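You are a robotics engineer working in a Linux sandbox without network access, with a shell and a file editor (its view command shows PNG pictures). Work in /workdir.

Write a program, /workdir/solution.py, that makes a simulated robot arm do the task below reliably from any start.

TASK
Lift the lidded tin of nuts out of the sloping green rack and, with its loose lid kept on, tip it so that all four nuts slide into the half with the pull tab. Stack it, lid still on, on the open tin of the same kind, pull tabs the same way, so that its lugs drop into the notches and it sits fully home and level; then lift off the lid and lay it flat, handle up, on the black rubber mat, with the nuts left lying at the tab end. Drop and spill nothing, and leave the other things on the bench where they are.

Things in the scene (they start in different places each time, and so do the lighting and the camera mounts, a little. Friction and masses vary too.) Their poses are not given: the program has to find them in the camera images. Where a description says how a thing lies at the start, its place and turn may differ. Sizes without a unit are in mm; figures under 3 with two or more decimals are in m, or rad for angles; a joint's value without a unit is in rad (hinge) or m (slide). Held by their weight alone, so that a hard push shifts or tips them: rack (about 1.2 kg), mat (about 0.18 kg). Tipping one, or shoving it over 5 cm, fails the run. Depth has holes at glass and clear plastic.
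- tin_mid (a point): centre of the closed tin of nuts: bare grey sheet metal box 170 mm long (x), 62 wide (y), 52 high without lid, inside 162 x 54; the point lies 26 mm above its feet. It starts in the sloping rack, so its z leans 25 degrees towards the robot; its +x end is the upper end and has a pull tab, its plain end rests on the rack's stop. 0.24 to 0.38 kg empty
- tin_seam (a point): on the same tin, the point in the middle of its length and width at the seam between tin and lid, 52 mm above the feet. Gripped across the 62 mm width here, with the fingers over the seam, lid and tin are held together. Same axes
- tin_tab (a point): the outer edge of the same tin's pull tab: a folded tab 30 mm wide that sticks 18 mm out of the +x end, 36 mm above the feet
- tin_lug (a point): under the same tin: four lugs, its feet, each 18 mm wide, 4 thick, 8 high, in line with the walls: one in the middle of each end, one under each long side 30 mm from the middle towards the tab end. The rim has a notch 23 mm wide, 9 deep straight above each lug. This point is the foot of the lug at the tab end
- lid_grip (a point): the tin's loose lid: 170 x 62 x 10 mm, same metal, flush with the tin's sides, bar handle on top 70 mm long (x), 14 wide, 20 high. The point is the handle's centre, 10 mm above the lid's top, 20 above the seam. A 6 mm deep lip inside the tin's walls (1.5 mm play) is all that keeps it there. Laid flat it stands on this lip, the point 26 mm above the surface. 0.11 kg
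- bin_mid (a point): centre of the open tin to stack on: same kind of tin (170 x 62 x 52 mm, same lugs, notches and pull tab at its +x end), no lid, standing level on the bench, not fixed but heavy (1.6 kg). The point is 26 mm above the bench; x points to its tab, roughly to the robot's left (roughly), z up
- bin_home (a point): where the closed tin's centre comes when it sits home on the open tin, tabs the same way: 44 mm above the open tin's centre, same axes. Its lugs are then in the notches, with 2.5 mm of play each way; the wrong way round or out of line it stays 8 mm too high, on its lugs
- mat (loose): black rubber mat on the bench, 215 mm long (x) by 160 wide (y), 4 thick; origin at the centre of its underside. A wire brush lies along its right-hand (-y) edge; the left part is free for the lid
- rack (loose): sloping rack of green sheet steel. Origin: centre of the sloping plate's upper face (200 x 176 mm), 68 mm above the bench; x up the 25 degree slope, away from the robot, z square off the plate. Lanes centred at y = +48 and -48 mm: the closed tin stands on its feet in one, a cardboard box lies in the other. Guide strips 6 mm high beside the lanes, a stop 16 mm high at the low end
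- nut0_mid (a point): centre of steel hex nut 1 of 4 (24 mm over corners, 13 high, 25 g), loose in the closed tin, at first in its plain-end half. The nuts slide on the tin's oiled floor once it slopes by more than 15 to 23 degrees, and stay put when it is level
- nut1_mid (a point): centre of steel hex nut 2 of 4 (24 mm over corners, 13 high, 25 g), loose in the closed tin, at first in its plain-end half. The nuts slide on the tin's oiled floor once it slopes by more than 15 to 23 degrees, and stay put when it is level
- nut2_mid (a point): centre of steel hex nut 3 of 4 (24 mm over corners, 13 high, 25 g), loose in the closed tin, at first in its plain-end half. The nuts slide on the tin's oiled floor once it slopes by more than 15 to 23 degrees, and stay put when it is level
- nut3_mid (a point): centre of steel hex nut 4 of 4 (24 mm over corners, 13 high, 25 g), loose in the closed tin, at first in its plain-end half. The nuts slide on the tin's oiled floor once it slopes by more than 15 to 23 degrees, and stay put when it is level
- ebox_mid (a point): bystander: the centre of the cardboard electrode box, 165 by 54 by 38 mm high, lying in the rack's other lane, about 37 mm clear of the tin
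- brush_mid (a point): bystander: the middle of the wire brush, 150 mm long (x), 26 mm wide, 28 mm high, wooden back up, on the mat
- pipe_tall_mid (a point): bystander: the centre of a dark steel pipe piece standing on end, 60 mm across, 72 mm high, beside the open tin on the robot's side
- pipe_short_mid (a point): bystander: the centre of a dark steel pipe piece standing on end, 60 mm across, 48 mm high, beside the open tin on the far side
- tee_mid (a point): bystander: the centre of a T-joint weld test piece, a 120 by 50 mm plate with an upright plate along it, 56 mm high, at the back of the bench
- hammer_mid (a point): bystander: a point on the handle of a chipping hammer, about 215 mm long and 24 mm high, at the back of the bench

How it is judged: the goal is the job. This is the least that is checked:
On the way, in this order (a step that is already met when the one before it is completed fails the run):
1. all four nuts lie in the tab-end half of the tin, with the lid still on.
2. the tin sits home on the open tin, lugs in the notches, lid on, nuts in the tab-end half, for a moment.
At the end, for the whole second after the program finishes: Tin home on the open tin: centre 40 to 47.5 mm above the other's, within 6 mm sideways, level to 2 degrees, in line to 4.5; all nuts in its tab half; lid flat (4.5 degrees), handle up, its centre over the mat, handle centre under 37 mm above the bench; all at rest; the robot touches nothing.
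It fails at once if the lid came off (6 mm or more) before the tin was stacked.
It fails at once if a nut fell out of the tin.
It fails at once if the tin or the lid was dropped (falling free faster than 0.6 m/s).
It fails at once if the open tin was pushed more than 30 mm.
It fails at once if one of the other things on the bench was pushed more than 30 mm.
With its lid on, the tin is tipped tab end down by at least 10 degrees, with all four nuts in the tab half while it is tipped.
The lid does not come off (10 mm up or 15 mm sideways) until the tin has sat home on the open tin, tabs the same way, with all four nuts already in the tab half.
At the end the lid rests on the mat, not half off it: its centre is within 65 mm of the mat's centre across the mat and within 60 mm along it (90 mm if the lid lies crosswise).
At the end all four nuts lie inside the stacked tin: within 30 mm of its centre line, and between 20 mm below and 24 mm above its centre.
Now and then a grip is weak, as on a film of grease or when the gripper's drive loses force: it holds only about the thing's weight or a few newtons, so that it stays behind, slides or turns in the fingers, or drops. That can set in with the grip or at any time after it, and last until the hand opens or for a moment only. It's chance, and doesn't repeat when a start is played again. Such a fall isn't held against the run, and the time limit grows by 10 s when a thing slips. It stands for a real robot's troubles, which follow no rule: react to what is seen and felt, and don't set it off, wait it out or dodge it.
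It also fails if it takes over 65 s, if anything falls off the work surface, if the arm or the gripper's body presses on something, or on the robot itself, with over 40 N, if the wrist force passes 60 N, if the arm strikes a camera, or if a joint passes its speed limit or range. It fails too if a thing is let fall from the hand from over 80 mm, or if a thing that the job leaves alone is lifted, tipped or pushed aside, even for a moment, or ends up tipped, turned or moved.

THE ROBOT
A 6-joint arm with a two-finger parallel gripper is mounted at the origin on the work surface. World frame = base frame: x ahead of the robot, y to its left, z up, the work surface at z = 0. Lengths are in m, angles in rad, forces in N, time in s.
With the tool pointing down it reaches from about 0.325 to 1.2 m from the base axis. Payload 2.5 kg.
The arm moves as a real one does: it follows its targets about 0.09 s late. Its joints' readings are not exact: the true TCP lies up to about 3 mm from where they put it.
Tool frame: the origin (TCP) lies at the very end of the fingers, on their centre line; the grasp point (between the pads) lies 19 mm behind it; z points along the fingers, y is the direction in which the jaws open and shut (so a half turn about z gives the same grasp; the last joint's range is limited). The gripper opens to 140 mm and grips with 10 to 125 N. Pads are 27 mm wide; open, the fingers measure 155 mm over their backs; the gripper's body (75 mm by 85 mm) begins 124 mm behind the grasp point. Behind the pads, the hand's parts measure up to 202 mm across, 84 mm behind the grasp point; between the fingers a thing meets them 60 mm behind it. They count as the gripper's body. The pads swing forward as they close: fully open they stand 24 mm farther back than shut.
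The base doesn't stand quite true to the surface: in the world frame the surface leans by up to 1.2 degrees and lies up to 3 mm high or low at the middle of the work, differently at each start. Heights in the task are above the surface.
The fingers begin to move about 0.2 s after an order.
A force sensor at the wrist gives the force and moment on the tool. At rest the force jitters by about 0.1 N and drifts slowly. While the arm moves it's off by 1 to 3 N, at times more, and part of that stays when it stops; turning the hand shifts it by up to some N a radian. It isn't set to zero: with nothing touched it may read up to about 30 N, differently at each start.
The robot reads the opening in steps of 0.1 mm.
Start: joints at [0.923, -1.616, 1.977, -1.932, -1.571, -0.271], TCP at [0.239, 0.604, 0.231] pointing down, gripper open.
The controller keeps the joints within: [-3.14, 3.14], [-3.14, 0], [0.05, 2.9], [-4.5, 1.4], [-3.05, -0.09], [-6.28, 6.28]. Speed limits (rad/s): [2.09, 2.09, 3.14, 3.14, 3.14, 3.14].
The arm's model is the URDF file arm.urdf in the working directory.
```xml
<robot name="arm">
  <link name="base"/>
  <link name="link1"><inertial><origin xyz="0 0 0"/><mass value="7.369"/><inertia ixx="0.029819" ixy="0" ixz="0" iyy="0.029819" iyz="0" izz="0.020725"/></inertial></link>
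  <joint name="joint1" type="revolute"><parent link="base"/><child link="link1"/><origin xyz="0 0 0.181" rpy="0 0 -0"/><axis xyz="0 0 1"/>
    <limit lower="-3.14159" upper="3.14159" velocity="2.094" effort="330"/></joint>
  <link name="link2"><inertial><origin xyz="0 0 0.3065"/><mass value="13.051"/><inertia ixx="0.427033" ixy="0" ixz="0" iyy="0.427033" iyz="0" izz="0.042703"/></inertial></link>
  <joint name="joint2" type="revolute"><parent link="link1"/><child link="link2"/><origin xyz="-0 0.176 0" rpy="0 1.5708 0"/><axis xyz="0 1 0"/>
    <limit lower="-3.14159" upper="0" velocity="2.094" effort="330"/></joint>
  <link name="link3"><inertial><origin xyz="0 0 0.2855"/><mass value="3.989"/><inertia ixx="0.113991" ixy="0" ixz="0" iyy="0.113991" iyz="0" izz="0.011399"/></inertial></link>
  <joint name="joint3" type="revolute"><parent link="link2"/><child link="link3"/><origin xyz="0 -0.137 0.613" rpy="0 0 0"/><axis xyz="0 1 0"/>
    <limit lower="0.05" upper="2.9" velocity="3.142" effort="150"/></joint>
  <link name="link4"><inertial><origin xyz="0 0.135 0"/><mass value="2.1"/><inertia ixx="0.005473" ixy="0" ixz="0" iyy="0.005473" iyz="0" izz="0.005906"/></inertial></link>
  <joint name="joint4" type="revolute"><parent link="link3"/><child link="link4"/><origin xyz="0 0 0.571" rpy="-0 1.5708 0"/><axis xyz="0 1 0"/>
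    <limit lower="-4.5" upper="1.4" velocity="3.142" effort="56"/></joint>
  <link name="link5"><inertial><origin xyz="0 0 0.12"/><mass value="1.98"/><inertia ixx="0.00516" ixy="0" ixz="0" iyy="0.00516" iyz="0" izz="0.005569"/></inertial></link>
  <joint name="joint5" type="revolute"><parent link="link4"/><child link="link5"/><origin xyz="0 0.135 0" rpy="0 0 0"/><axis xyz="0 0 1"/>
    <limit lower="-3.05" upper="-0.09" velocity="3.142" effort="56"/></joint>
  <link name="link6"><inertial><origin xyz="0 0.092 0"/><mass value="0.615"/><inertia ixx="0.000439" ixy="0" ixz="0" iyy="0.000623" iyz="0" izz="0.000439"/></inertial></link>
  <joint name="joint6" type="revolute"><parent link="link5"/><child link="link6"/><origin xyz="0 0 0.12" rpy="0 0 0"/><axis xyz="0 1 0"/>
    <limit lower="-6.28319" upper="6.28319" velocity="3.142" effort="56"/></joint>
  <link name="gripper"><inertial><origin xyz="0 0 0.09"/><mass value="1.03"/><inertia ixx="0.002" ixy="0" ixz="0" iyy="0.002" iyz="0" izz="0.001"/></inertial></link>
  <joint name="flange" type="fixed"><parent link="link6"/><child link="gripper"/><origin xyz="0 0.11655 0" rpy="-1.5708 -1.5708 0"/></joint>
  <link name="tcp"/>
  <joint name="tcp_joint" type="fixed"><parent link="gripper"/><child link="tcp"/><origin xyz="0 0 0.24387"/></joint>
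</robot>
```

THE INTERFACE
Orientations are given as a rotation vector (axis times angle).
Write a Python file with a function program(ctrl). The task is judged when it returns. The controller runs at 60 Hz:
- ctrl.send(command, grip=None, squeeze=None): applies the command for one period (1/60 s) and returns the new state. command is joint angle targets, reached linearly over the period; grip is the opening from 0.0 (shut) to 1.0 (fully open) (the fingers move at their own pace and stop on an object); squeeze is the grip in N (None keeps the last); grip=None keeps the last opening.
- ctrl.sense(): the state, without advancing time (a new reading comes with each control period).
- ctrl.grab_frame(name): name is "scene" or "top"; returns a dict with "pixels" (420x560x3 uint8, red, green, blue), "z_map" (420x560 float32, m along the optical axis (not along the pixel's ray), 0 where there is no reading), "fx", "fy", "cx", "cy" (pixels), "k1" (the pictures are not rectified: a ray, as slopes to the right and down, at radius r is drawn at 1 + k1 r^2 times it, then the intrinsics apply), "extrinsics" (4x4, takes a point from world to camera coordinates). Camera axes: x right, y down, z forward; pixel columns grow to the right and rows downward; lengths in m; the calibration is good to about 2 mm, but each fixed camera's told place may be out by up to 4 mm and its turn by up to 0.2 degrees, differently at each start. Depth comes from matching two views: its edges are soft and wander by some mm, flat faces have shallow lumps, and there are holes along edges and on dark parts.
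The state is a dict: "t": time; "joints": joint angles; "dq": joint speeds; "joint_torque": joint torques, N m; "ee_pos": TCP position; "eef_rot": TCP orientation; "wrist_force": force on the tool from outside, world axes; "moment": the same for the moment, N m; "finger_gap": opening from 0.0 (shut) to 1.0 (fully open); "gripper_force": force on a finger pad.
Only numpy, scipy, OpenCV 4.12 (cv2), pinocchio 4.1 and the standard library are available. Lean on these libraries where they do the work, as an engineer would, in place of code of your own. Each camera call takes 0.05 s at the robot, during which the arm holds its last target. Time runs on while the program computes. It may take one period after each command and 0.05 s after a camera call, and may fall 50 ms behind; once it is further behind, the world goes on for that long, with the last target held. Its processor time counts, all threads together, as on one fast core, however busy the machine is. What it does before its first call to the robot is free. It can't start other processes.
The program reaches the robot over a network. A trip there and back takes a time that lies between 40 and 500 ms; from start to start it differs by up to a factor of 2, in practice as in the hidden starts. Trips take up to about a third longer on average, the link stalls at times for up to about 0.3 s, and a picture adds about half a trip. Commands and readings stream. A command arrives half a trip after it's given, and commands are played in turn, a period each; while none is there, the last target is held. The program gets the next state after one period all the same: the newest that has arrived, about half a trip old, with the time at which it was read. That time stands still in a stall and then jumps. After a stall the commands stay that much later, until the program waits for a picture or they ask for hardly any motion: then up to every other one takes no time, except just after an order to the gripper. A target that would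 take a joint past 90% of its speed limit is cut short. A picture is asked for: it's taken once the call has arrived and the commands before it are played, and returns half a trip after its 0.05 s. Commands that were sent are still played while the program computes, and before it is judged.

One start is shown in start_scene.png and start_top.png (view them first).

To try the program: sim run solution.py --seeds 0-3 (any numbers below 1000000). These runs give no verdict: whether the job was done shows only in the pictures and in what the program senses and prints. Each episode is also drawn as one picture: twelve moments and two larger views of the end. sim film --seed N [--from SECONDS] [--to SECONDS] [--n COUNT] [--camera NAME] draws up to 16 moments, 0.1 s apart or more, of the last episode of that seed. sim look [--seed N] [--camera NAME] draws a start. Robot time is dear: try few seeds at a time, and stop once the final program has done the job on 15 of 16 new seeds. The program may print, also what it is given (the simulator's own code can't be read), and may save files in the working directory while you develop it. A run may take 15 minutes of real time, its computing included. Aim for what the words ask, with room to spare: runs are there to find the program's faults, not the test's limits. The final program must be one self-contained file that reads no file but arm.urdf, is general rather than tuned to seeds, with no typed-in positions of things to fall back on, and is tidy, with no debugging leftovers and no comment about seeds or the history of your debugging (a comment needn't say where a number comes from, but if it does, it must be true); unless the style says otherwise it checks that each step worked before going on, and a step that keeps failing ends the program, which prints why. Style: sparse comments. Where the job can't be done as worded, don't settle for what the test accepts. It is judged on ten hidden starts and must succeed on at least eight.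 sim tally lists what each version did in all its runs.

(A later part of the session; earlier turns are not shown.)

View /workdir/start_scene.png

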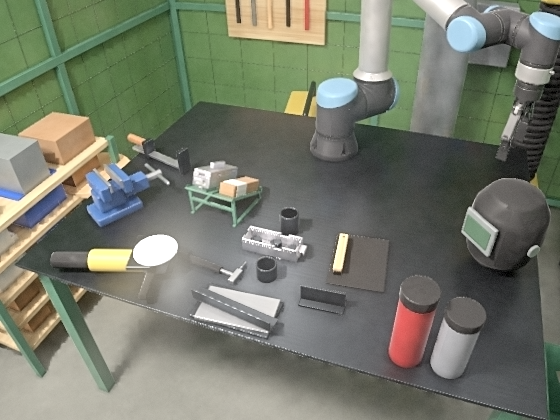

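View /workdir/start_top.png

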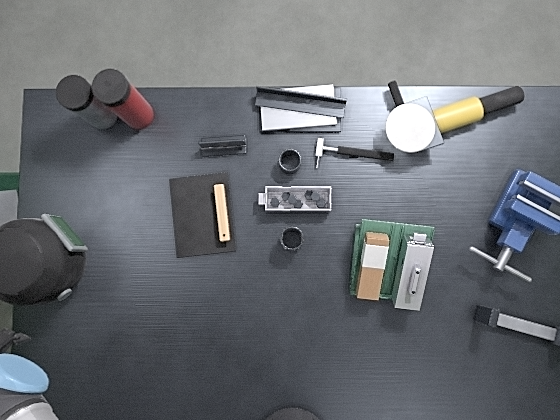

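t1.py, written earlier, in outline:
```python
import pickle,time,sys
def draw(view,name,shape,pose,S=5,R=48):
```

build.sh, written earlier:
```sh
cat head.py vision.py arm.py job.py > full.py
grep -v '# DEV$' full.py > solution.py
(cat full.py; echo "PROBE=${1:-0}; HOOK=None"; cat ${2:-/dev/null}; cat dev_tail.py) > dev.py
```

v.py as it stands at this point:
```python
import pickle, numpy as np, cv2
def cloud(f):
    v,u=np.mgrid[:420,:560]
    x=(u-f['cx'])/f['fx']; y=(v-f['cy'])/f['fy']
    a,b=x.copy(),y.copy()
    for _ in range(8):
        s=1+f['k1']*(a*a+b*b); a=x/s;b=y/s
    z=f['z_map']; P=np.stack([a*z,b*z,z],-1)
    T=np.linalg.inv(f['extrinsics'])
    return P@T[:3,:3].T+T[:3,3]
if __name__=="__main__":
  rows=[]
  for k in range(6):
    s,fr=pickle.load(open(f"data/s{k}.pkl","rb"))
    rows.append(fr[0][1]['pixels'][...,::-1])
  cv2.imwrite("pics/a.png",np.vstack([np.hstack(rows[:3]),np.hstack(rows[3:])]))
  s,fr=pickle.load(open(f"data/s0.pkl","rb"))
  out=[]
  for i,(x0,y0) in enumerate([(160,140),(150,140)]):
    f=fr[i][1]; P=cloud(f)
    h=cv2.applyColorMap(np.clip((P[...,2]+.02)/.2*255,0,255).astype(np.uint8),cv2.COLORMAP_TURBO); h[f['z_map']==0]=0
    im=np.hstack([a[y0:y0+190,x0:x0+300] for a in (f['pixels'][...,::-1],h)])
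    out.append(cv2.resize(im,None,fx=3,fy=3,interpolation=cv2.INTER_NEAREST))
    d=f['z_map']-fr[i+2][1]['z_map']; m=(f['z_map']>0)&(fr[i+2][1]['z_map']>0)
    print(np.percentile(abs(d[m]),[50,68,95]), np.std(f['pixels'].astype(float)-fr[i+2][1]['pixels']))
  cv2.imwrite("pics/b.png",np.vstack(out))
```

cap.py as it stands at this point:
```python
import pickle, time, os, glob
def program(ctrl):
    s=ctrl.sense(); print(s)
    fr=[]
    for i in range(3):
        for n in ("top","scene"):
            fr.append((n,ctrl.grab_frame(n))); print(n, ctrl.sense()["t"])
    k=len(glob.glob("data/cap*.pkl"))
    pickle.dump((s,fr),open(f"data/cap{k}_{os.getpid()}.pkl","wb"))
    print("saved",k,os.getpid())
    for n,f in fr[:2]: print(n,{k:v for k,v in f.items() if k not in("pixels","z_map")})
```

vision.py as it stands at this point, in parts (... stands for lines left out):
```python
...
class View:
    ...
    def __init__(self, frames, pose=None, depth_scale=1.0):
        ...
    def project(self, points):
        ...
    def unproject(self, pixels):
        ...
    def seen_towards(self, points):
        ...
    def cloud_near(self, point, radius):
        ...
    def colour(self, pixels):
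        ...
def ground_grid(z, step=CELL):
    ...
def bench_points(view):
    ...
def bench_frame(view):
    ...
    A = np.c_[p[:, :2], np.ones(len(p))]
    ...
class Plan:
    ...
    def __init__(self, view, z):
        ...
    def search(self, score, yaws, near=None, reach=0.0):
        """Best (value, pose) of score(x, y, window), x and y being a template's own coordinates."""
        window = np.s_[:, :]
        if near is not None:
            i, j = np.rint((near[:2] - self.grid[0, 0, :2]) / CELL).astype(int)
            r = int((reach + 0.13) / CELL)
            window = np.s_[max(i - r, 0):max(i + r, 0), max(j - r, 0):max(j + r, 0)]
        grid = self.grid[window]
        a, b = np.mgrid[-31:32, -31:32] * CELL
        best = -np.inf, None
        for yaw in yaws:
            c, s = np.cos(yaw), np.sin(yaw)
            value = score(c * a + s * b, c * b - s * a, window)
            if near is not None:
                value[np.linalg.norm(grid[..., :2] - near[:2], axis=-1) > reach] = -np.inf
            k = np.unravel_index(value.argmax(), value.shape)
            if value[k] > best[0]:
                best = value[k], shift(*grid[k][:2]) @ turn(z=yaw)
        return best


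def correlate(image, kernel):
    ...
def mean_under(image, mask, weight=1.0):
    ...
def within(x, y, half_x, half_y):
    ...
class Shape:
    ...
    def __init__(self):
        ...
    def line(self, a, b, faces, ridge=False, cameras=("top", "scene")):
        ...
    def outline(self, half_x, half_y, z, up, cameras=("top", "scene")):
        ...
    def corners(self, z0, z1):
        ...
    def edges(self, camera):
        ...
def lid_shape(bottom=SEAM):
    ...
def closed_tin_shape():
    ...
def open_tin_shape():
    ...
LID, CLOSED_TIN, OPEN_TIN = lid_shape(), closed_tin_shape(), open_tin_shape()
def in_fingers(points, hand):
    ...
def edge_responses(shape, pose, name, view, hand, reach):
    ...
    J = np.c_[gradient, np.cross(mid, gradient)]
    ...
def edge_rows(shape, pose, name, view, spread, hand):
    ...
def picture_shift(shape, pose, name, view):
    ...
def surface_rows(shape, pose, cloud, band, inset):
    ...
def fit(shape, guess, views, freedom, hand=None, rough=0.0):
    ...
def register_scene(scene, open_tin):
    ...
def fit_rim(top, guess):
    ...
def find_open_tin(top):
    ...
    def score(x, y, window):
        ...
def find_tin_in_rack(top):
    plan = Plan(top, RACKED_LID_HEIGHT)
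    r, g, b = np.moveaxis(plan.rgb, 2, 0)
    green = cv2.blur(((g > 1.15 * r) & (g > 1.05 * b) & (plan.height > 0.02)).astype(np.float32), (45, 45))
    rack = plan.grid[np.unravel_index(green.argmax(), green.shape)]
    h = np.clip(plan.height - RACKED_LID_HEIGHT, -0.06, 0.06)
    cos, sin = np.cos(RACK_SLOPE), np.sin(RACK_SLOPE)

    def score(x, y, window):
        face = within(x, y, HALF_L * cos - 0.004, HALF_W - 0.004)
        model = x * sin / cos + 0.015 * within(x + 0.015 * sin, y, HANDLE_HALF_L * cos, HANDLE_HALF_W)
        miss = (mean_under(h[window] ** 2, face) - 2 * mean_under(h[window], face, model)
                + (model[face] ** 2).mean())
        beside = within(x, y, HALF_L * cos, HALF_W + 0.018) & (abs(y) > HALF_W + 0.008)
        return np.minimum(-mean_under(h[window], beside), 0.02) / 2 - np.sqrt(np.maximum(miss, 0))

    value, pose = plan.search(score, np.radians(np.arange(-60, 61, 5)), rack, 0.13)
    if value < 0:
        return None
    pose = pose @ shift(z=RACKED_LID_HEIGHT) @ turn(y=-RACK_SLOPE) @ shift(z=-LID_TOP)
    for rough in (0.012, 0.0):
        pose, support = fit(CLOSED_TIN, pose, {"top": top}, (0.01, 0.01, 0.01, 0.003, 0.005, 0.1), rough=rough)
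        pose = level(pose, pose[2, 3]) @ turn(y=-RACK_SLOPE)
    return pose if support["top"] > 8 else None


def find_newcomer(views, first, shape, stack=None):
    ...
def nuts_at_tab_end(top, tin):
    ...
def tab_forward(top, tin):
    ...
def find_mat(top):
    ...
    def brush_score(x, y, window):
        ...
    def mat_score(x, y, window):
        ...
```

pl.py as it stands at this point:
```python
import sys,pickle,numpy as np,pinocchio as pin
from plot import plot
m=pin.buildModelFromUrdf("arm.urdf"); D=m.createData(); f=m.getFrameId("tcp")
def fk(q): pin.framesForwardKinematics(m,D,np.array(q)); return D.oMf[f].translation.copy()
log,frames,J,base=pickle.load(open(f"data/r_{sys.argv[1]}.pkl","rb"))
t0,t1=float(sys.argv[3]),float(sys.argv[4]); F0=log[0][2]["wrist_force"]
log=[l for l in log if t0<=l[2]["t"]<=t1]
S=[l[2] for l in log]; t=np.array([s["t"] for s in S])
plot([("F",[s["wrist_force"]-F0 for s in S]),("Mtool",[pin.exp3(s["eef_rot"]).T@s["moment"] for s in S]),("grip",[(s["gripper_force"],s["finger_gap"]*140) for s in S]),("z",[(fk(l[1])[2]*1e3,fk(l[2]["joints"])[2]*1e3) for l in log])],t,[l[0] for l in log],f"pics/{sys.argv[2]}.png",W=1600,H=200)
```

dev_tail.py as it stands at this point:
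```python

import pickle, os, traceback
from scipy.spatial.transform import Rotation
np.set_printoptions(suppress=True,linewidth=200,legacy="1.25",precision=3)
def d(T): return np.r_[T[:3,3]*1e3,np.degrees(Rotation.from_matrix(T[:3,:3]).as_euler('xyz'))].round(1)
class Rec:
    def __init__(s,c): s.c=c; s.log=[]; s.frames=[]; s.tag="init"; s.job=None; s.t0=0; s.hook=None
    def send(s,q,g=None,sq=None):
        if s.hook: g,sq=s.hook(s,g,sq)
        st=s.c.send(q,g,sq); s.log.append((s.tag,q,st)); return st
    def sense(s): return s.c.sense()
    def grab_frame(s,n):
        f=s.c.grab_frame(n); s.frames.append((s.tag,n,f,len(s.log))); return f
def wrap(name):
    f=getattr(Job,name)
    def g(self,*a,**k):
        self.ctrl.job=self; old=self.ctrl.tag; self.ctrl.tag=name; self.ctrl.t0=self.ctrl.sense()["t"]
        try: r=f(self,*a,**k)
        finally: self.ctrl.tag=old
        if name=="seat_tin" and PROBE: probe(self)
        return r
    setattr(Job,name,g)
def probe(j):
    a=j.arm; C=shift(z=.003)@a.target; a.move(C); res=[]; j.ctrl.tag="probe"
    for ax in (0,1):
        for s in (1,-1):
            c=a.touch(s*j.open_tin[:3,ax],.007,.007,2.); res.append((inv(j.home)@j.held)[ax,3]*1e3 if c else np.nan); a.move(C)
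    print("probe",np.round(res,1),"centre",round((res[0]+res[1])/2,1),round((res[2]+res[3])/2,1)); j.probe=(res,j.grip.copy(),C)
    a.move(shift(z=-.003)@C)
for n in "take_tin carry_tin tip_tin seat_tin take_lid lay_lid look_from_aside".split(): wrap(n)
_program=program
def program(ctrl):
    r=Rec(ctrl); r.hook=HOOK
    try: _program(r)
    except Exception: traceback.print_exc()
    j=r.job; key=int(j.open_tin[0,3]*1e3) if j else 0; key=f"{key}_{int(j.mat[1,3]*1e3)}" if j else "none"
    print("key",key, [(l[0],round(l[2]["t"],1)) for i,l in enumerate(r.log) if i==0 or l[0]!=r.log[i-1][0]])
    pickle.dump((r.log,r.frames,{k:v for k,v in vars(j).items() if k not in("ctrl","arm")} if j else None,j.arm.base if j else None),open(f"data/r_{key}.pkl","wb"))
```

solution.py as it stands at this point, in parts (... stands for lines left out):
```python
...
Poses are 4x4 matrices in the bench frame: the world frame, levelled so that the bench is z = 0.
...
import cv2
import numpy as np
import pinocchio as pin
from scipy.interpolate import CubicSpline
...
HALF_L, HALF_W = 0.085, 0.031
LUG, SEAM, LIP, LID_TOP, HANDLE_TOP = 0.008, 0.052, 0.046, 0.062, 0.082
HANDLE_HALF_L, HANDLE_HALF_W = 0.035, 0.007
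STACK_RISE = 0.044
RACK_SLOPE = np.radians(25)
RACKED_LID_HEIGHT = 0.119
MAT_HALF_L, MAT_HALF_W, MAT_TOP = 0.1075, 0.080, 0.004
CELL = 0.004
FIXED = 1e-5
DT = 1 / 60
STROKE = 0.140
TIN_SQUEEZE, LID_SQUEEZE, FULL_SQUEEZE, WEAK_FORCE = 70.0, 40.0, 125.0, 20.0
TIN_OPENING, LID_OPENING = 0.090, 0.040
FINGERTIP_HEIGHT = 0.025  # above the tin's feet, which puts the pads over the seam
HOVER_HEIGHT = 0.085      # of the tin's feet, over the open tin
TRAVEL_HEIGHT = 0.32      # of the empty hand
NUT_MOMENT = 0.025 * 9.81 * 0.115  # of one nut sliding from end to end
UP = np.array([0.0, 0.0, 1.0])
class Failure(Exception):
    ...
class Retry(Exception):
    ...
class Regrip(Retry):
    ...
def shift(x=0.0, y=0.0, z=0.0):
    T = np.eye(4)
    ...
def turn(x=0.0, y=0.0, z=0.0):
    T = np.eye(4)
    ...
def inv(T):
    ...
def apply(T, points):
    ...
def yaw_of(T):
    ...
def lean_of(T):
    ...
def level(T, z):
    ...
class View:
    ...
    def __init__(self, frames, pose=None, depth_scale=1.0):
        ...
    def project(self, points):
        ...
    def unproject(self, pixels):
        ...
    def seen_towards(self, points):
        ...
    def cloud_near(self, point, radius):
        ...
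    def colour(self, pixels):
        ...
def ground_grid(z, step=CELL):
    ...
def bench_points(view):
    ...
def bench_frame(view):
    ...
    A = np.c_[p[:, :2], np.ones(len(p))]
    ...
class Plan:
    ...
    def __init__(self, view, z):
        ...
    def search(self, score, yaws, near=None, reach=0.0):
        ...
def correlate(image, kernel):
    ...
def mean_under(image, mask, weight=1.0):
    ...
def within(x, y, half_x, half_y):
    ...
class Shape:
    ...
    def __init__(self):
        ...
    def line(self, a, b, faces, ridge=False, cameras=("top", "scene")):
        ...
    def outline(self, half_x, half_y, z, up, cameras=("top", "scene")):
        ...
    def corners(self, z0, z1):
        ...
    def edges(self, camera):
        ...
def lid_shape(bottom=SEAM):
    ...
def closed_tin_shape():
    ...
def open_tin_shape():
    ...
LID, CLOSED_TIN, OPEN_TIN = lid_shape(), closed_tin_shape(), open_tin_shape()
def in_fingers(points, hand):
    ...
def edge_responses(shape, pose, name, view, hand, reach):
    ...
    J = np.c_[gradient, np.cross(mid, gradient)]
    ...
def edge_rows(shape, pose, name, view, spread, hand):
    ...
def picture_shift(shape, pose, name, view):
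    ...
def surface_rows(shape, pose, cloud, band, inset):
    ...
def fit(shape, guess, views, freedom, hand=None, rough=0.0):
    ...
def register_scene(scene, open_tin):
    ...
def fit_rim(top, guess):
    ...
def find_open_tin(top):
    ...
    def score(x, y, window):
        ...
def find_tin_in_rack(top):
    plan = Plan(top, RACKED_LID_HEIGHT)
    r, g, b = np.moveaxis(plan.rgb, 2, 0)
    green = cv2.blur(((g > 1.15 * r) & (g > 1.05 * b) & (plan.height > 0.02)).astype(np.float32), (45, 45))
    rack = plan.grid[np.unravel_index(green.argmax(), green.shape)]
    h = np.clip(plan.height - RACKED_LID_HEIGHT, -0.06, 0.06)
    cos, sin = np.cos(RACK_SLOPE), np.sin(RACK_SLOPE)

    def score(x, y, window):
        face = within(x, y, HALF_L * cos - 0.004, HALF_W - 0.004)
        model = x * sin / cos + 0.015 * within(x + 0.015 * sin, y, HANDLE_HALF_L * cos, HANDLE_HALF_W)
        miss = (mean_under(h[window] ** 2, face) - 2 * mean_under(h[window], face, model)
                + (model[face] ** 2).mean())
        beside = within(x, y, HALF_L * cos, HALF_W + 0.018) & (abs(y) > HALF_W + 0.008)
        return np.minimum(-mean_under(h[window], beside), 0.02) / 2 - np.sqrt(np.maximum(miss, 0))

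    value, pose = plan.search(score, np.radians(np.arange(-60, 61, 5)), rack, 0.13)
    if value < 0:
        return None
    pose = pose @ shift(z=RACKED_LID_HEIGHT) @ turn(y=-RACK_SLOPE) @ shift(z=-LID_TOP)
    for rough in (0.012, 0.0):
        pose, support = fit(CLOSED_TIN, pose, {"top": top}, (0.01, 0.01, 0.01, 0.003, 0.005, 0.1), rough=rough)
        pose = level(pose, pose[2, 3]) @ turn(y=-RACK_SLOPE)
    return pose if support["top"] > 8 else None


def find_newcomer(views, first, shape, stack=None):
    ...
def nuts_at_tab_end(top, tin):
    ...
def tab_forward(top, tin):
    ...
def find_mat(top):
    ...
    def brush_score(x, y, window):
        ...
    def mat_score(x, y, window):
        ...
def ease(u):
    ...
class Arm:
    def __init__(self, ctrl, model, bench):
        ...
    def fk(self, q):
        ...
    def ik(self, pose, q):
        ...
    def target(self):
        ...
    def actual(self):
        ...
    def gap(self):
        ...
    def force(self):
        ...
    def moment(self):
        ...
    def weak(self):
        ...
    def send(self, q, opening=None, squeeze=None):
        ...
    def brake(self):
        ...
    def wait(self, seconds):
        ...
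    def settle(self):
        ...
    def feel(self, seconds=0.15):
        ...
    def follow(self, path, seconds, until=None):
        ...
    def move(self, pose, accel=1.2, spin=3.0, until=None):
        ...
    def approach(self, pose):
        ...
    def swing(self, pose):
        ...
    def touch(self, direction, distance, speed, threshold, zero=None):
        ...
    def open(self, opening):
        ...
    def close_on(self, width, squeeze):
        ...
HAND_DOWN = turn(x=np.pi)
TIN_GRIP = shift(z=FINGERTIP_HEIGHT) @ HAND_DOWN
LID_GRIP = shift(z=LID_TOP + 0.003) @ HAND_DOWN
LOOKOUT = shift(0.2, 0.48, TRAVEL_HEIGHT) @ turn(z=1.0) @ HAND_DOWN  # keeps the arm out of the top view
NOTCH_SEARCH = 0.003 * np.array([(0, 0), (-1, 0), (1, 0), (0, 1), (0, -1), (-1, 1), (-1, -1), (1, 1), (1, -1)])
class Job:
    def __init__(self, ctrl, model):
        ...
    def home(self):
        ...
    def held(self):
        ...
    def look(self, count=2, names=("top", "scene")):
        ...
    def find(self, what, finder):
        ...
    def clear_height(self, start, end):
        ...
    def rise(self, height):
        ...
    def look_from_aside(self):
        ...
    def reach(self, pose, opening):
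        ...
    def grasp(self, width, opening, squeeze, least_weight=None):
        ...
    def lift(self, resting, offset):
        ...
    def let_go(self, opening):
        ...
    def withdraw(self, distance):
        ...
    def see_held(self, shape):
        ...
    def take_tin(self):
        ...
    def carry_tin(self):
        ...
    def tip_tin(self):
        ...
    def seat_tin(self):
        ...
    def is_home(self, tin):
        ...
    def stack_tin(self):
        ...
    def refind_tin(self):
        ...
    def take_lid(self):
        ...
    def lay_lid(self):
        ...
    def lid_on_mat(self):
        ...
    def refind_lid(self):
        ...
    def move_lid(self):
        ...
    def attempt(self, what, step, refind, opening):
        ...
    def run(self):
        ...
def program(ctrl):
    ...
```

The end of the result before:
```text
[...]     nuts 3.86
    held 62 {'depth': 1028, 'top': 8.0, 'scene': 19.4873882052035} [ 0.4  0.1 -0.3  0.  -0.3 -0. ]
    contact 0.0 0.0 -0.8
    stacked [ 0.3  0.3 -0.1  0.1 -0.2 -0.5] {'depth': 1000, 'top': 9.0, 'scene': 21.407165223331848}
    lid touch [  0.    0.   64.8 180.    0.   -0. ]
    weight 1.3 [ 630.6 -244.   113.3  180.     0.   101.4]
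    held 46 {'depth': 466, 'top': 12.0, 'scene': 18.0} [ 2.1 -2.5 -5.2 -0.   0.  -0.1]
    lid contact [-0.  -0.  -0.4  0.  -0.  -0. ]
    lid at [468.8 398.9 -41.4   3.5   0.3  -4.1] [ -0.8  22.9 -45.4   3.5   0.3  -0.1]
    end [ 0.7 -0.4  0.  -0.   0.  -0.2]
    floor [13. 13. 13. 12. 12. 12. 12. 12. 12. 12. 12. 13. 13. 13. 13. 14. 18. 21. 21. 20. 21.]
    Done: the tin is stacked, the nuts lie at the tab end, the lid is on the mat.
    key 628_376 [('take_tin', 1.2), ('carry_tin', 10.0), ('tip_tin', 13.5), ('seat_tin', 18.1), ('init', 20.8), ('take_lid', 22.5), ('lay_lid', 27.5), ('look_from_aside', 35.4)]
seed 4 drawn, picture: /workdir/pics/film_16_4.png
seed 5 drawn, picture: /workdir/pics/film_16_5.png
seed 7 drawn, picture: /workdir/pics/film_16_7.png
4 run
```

```bash
cd /workdir; python pl.py 628_376 a 4 11; sed -i 's/; print(s)$//; s/; print(n, ctrl.sense()\["t"\])//; /for n,f in fr\[:2\]/d' cap.py; sim run cap.py --seeds 6; mv data/cap*.pkl data/s6.pkl
cat > t5.py <<'E'
import pickle
src=open("dev.py").read().replace("    if value < 0:\n","    print('val',value,rack,d(pose))\n    if value < -1:\n").replace('    return pose if support["top"] > 8 else None','    print(support); return pose')
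exec(src)
from t1 import draw
for k in range(7):
    s,fr=pickle.load(open(f"data/s{k}.pkl","rb"))
    top=View([f for n,f in fr if n=="top"]); B=bench_frame(top); top.pose=inv(B)@top.pose
    T=find_tin_in_rack(top); print(d(T))
cv2.imwrite("pics/b.png",np.hstack([draw(top,"top",CLOSED_TIN,T,4,52)[:420],top.rgb.astype(np.uint8)[...,::-1]]))
E
python t5.py
```

View /workdir/pics/a.png

View /workdir/pics/b.png

```text
seed 6: ran (1.97 s)
  peaks (forces smoothed over 0.04 s; joint_speed as a share of its limit): {'wrist_N': 0.02, 'joint_speed': 0.0}
  printed:
    saved 0 14636
1 run
val 0.00561379379404128 [0.544 0.128 0.119] [508.  80.   0.   0.   0.   0.]
{'depth': 1063, 'top': 26.863669525744076}
[532.4  81.6  62.5  -0.  -25.    1.1]
val 0.004222391762981968 [ 0.476 -0.204  0.119] [ 412. -204.    0.    0.    0.   20.]
{'depth': 998, 'top': 26.183097775920924}
[ 432.  -195.4   62.5   -0.   -25.    23.4]
val 0.005065815708411201 [0.572 0.256 0.119] [540. 220.   0.   0.   0.  15.]
{'depth': 1057, 'top': 32.0}
[562.5 221.8  63.    0.  -25.   10.1]
val 0.004984022483950588 [ 0.56  -0.216  0.119] [ 496. -220.    0.    0.    0.   20.]
{'depth': 1028, 'top': 28.995211981065072}
[ 514.8 -211.2   62.2    0.   -25.    26.5]
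val 0.0051946683543686225 [0.476 0.188 0.119] [440. 144.   0.   0.   0.   5.]
{'depth': 1016, 'top': 31.0}
[462.6 145.1  62.3   0.  -25.    2.4]
val 0.005730628379716574 [0.548 0.    0.119] [516. -56.   0.   0.   0.   0.]
{'depth': 1016, 'top': 27.0}
[539.4 -55.8  62.4   0.  -25.    5.1]
val -0.02711337742483192 [0.488 0.592 0.119] [460. 520.   0.   0.   0.  40.]
{'depth': 29, 'top': 1.8932736006927622}
[477.8 536.5  67.    0.  -25.   43. ]
Traceback (most recent call last):
  File "/workdir/pl.py", line 5, in <module>
    log,frames,J,base=pickle.load(open(f"data/r_{sys.argv[1]}.pkl","rb"))
                      ~~~~~~~~~~~^^^^^^^^^^^^^^^^^^^^^^^^^^^^^^^^^^^^^^^^
ModuleNotFoundError: No module named 'program'
```

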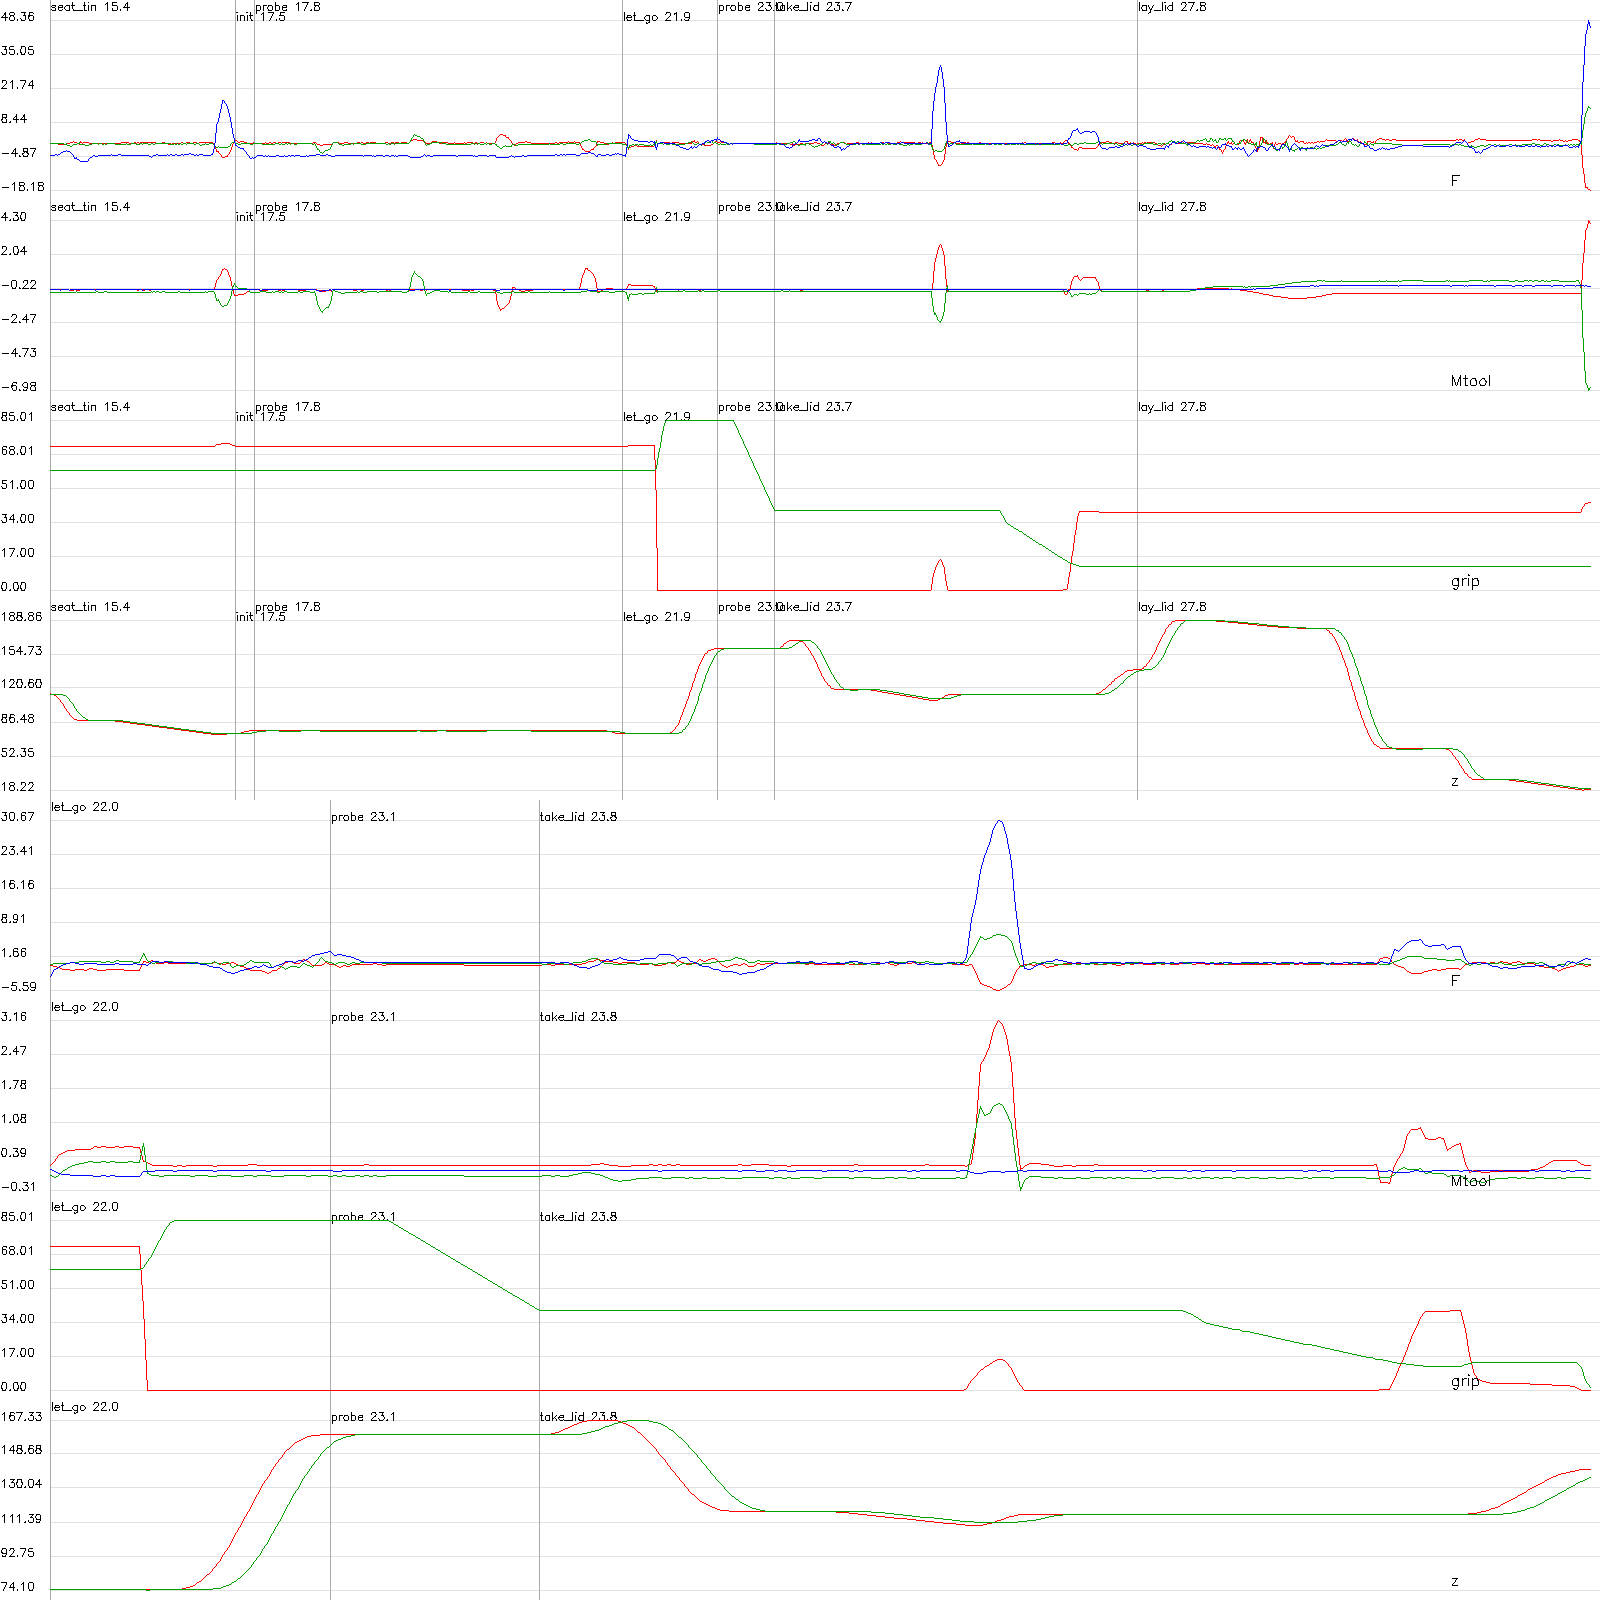

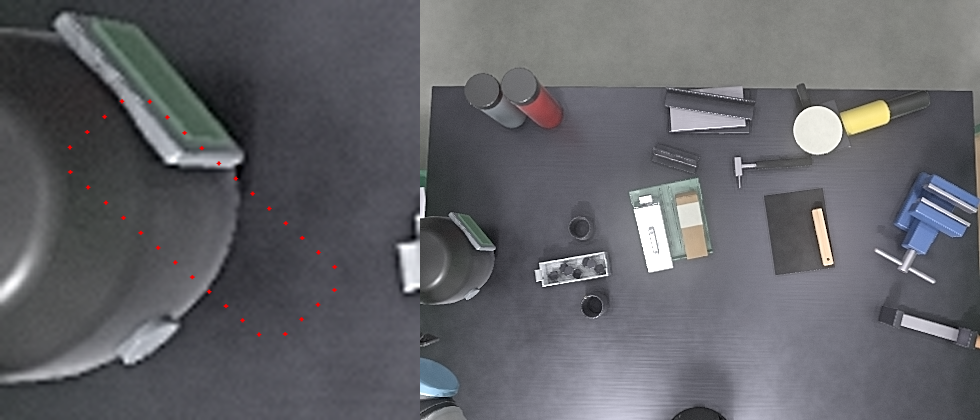

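```bash
cd /workdir; sed -i 's/^import sys,pickle,numpy as np,pinocchio as pin/&,types\nsys.modules["program"]=types.SimpleNamespace(View=type("View",(),{}))/' pl.py; python pl.py 628_376 a 4 11
sed -i 's/if k not in("ctrl","arm")/if k not in("ctrl","arm","first_view","last_top")/' dev_tail.py
python - <<'E'
s=open("vision.py").read()
a=s.index("    r, g, b = np.moveaxis(plan.rgb, 2, 0)\n    green"); b=s.index("    h = np.clip(plan.height - RACKED")
s=s[:a]+s[b:]
s=s.replace("np.arange(-60, 61, 5)), rack, 0.13)","np.arange(-54, 55, 6)))")
open("vision.py","w").write(s)
E
sim run cap.py --seeds 8-23 | grep -c saved; i=7; for f in data/cap*.pkl; do mv $f data/s$i.pkl; i=$((i+1)); done; sh build.sh
cat > t5.py <<'E'
import pickle
src=open("dev.py").read().replace("        best = -np.inf, None\n","        best = -np.inf, None; ALL=np.full(grid.shape[:2],-np.inf)\n").replace("            k = np.unravel_index(value.argmax(), value.shape)\n","            k = np.unravel_index(value.argmax(), value.shape); ALL=np.maximum(ALL,value)\n").replace("        return best\n","        ALL[np.linalg.norm(grid[...,:2]-best[1][:2,3],axis=-1)<.06]=-np.inf; near is None and print(f'({best[0]:.3f} {ALL.max():.3f})',end=' ');\n        return best\n")
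exec(src)
from t1 import draw
ims=[]
for k in range(23):
    s,fr=pickle.load(open(f"data/s{k}.pkl","rb"))
    top=View([f for n,f in fr if n=="top"]); B=bench_frame(top); top.pose=inv(B)@top.pose
    sc=View([f for n,f in fr if n=="scene"]); sc.pose=inv(B)@sc.pose; p0=sc.pose
    T=find_tin_in_rack(top); b=find_open_tin(top); m=find_mat(top); register_scene(sc,b)
    print(k,d(T)[[0,1,2,5]],d(b)[[0,1,5]],d(m)[[0,1,5]],((sc.pose-p0)[:3,3]*1e3).round(0))
    M=Shape(); M.outline(MAT_HALF_L,MAT_HALF_W,0,1)
    ims.append(np.vstack([draw(top,"top",CLOSED_TIN,T,2,50),draw(top,"top",OPEN_TIN,b,2,50),draw(sc,"scene",OPEN_TIN,b,2,50),draw(top,"top",M,m,2,50)]))
cv2.imwrite("pics/b.png",np.vstack([np.hstack(ims[6:15]),np.hstack(ims[14:23])]))
E
python t5.py
```

View /workdir/pics/a.png

View /workdir/pics/b.png

```text
16
(0.006 -0.008) (1.547 0.927) (0.891 0.470) 0 [532.4  81.6  62.5   1.1] [ 555.  -227.5  130.3] [480. 380. -12.] [ 8. -1. -7.]
(0.004 -0.007) (1.433 1.121) (0.921 0.496) 1 [ 432.  -195.4   62.5   23.4] [645.9 -29.7  84.8] [436. 340.   0.] [-5.  6.  2.]
(0.005 -0.008) (1.516 1.013) (0.913 0.489) 2 [562.5 221.8  63.   10.1] [ 559.3 -152.7   53.2] [504.  52.  -8.] [ 1. -4.  1.]
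(0.005 -0.008) (1.369 1.038) (0.886 0.485) 3 [ 514.8 -211.1   62.2   26.5] [637.1  54.1  49.2] [448. 348.   2.] [-4. -3.  5.]
(0.005 -0.008) (1.732 1.112) (0.896 0.480) 4 [462.6 145.1  62.3   2.4] [ 520.1 -291.1   70.4] [500. -60.  -1.] [-1.  2. -1.]
(0.006 -0.008) (1.508 1.089) (0.897 0.481) 5 [539.4 -55.8  62.4   5.1] [498.9 263.3  69.3] [ 484. -232.   -5.] [ 0.  3. -0.]
(0.006 -0.008) (1.580 1.055) (0.855 0.455) 6 [549.4 118.6  62.6  11.9] [447.2 323.7 100.4] [ 556. -268.    9.] [-4. -0.  5.]
(0.004 -0.008) (1.659 1.137) (0.911 0.473) 7 [386.8 341.1  63.1  15.4] [637.1   3.1  77.2] [ 404. -188.   -2.] [-5.  1.  4.]
(0.004 -0.007) (1.693 1.055) (0.874 0.469) 8 [579.3 267.1  61.8 -10.3] [604.7  47.  110. ] [ 496. -332.    7.] [-3. -3.  4.]
(0.006 -0.008) (1.568 1.012) (0.878 0.495) 9 [ 610.8 -134.7   62.5    3.7] [595.3  37.3  90.7] [500. 296.  -1.] [ 6.  4. -7.]
(0.004 -0.008) (1.565 0.951) (0.882 0.481) 10 [429.3 213.5  62.5 -10.7] [ 561.3 -107.    92.5] [ 548. -296.   -5.] [-7. -5.  9.]
(0.005 -0.008) (1.417 0.982) (0.882 0.497) 11 [555.8  -2.7  62.6   4.8] [622.4 316.6  65.3] [ 608. -372.    2.] [ 1.  3. -1.]
(0.006 -0.008) (1.517 1.028) (0.897 0.485) 12 [579.8  -3.4  62.6  -1. ] [529.  184.2 129. ] [ 592. -352.  -11.] [ 2. -5. -1.]
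(0.004 -0.008) (1.640 0.950) (0.917 0.493) 13 [466.3 284.9  63.4  -1.9] [ 623.7 -308.2   77.9] [496. 108.  -4.] [ 3. -6.  1.]
(0.006 -0.007) (1.495 1.121) (0.862 0.477) 14 [570.6 203.2  61.9  -9.3] [614.3  21.8  88.5] [ 580. -320.   -7.] [-3. -1.  4.]
(0.006 -0.009) (1.350 1.011) (0.901 0.498) 15 [586.3 -22.6  62.8  12.5] [ 578.7 -237.7  114.4] [656. 296. -10.] [ 1. -4.  2.]
(0.007 -0.008) (1.528 1.009) (0.901 0.505) 16 [604.8 -66.5  61.5 -11.6] [ 492.4 -299.4  118.7] [600. 188.  -3.] [-0. -2.  2.]
(0.005 -0.008) (1.498 0.942) (0.889 0.505) 17 [537.1  71.4  62.7  17.9] [ 440.1 -306.8   65.3] [628. 344.   2.] [-2.  2.  0.]
(0.003 -0.008) (1.398 0.926) (0.879 0.517) 18 [434.1 294.7  62.6 -21.7] [626.3  43.   94.1] [ 540. -168.    7.] [-2.  0.  2.]
(0.005 -0.009) (1.555 0.914) (0.876 0.486) 19 [ 599.3 -101.3   63.3    0.4] [ 436.8 -299.9   51.4] [564. 280.   8.] [ 3. -1. -3.]
(0.004 -0.008) (1.494 0.955) (0.908 0.473) 20 [ 538.1 -301.9   62.6    8.1] [544.9 -19.  112.5] [468. 208. -10.] [-3.  1.  3.]
(0.006 -0.008) (1.569 1.079) (0.928 0.497) 21 [482.   93.9  63.4 -18.3] [ 460.4 -196.3  108.1] [468. 360.   4.] [-2. -7.  7.]
(0.005 -0.008) (1.573 0.998) (0.927 0.508) 22 [580.3 224.3  62.4 -16.1] [588.7  33.4 112.3] [ 448. -288.    2.] [-6.  8.  3.]
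```

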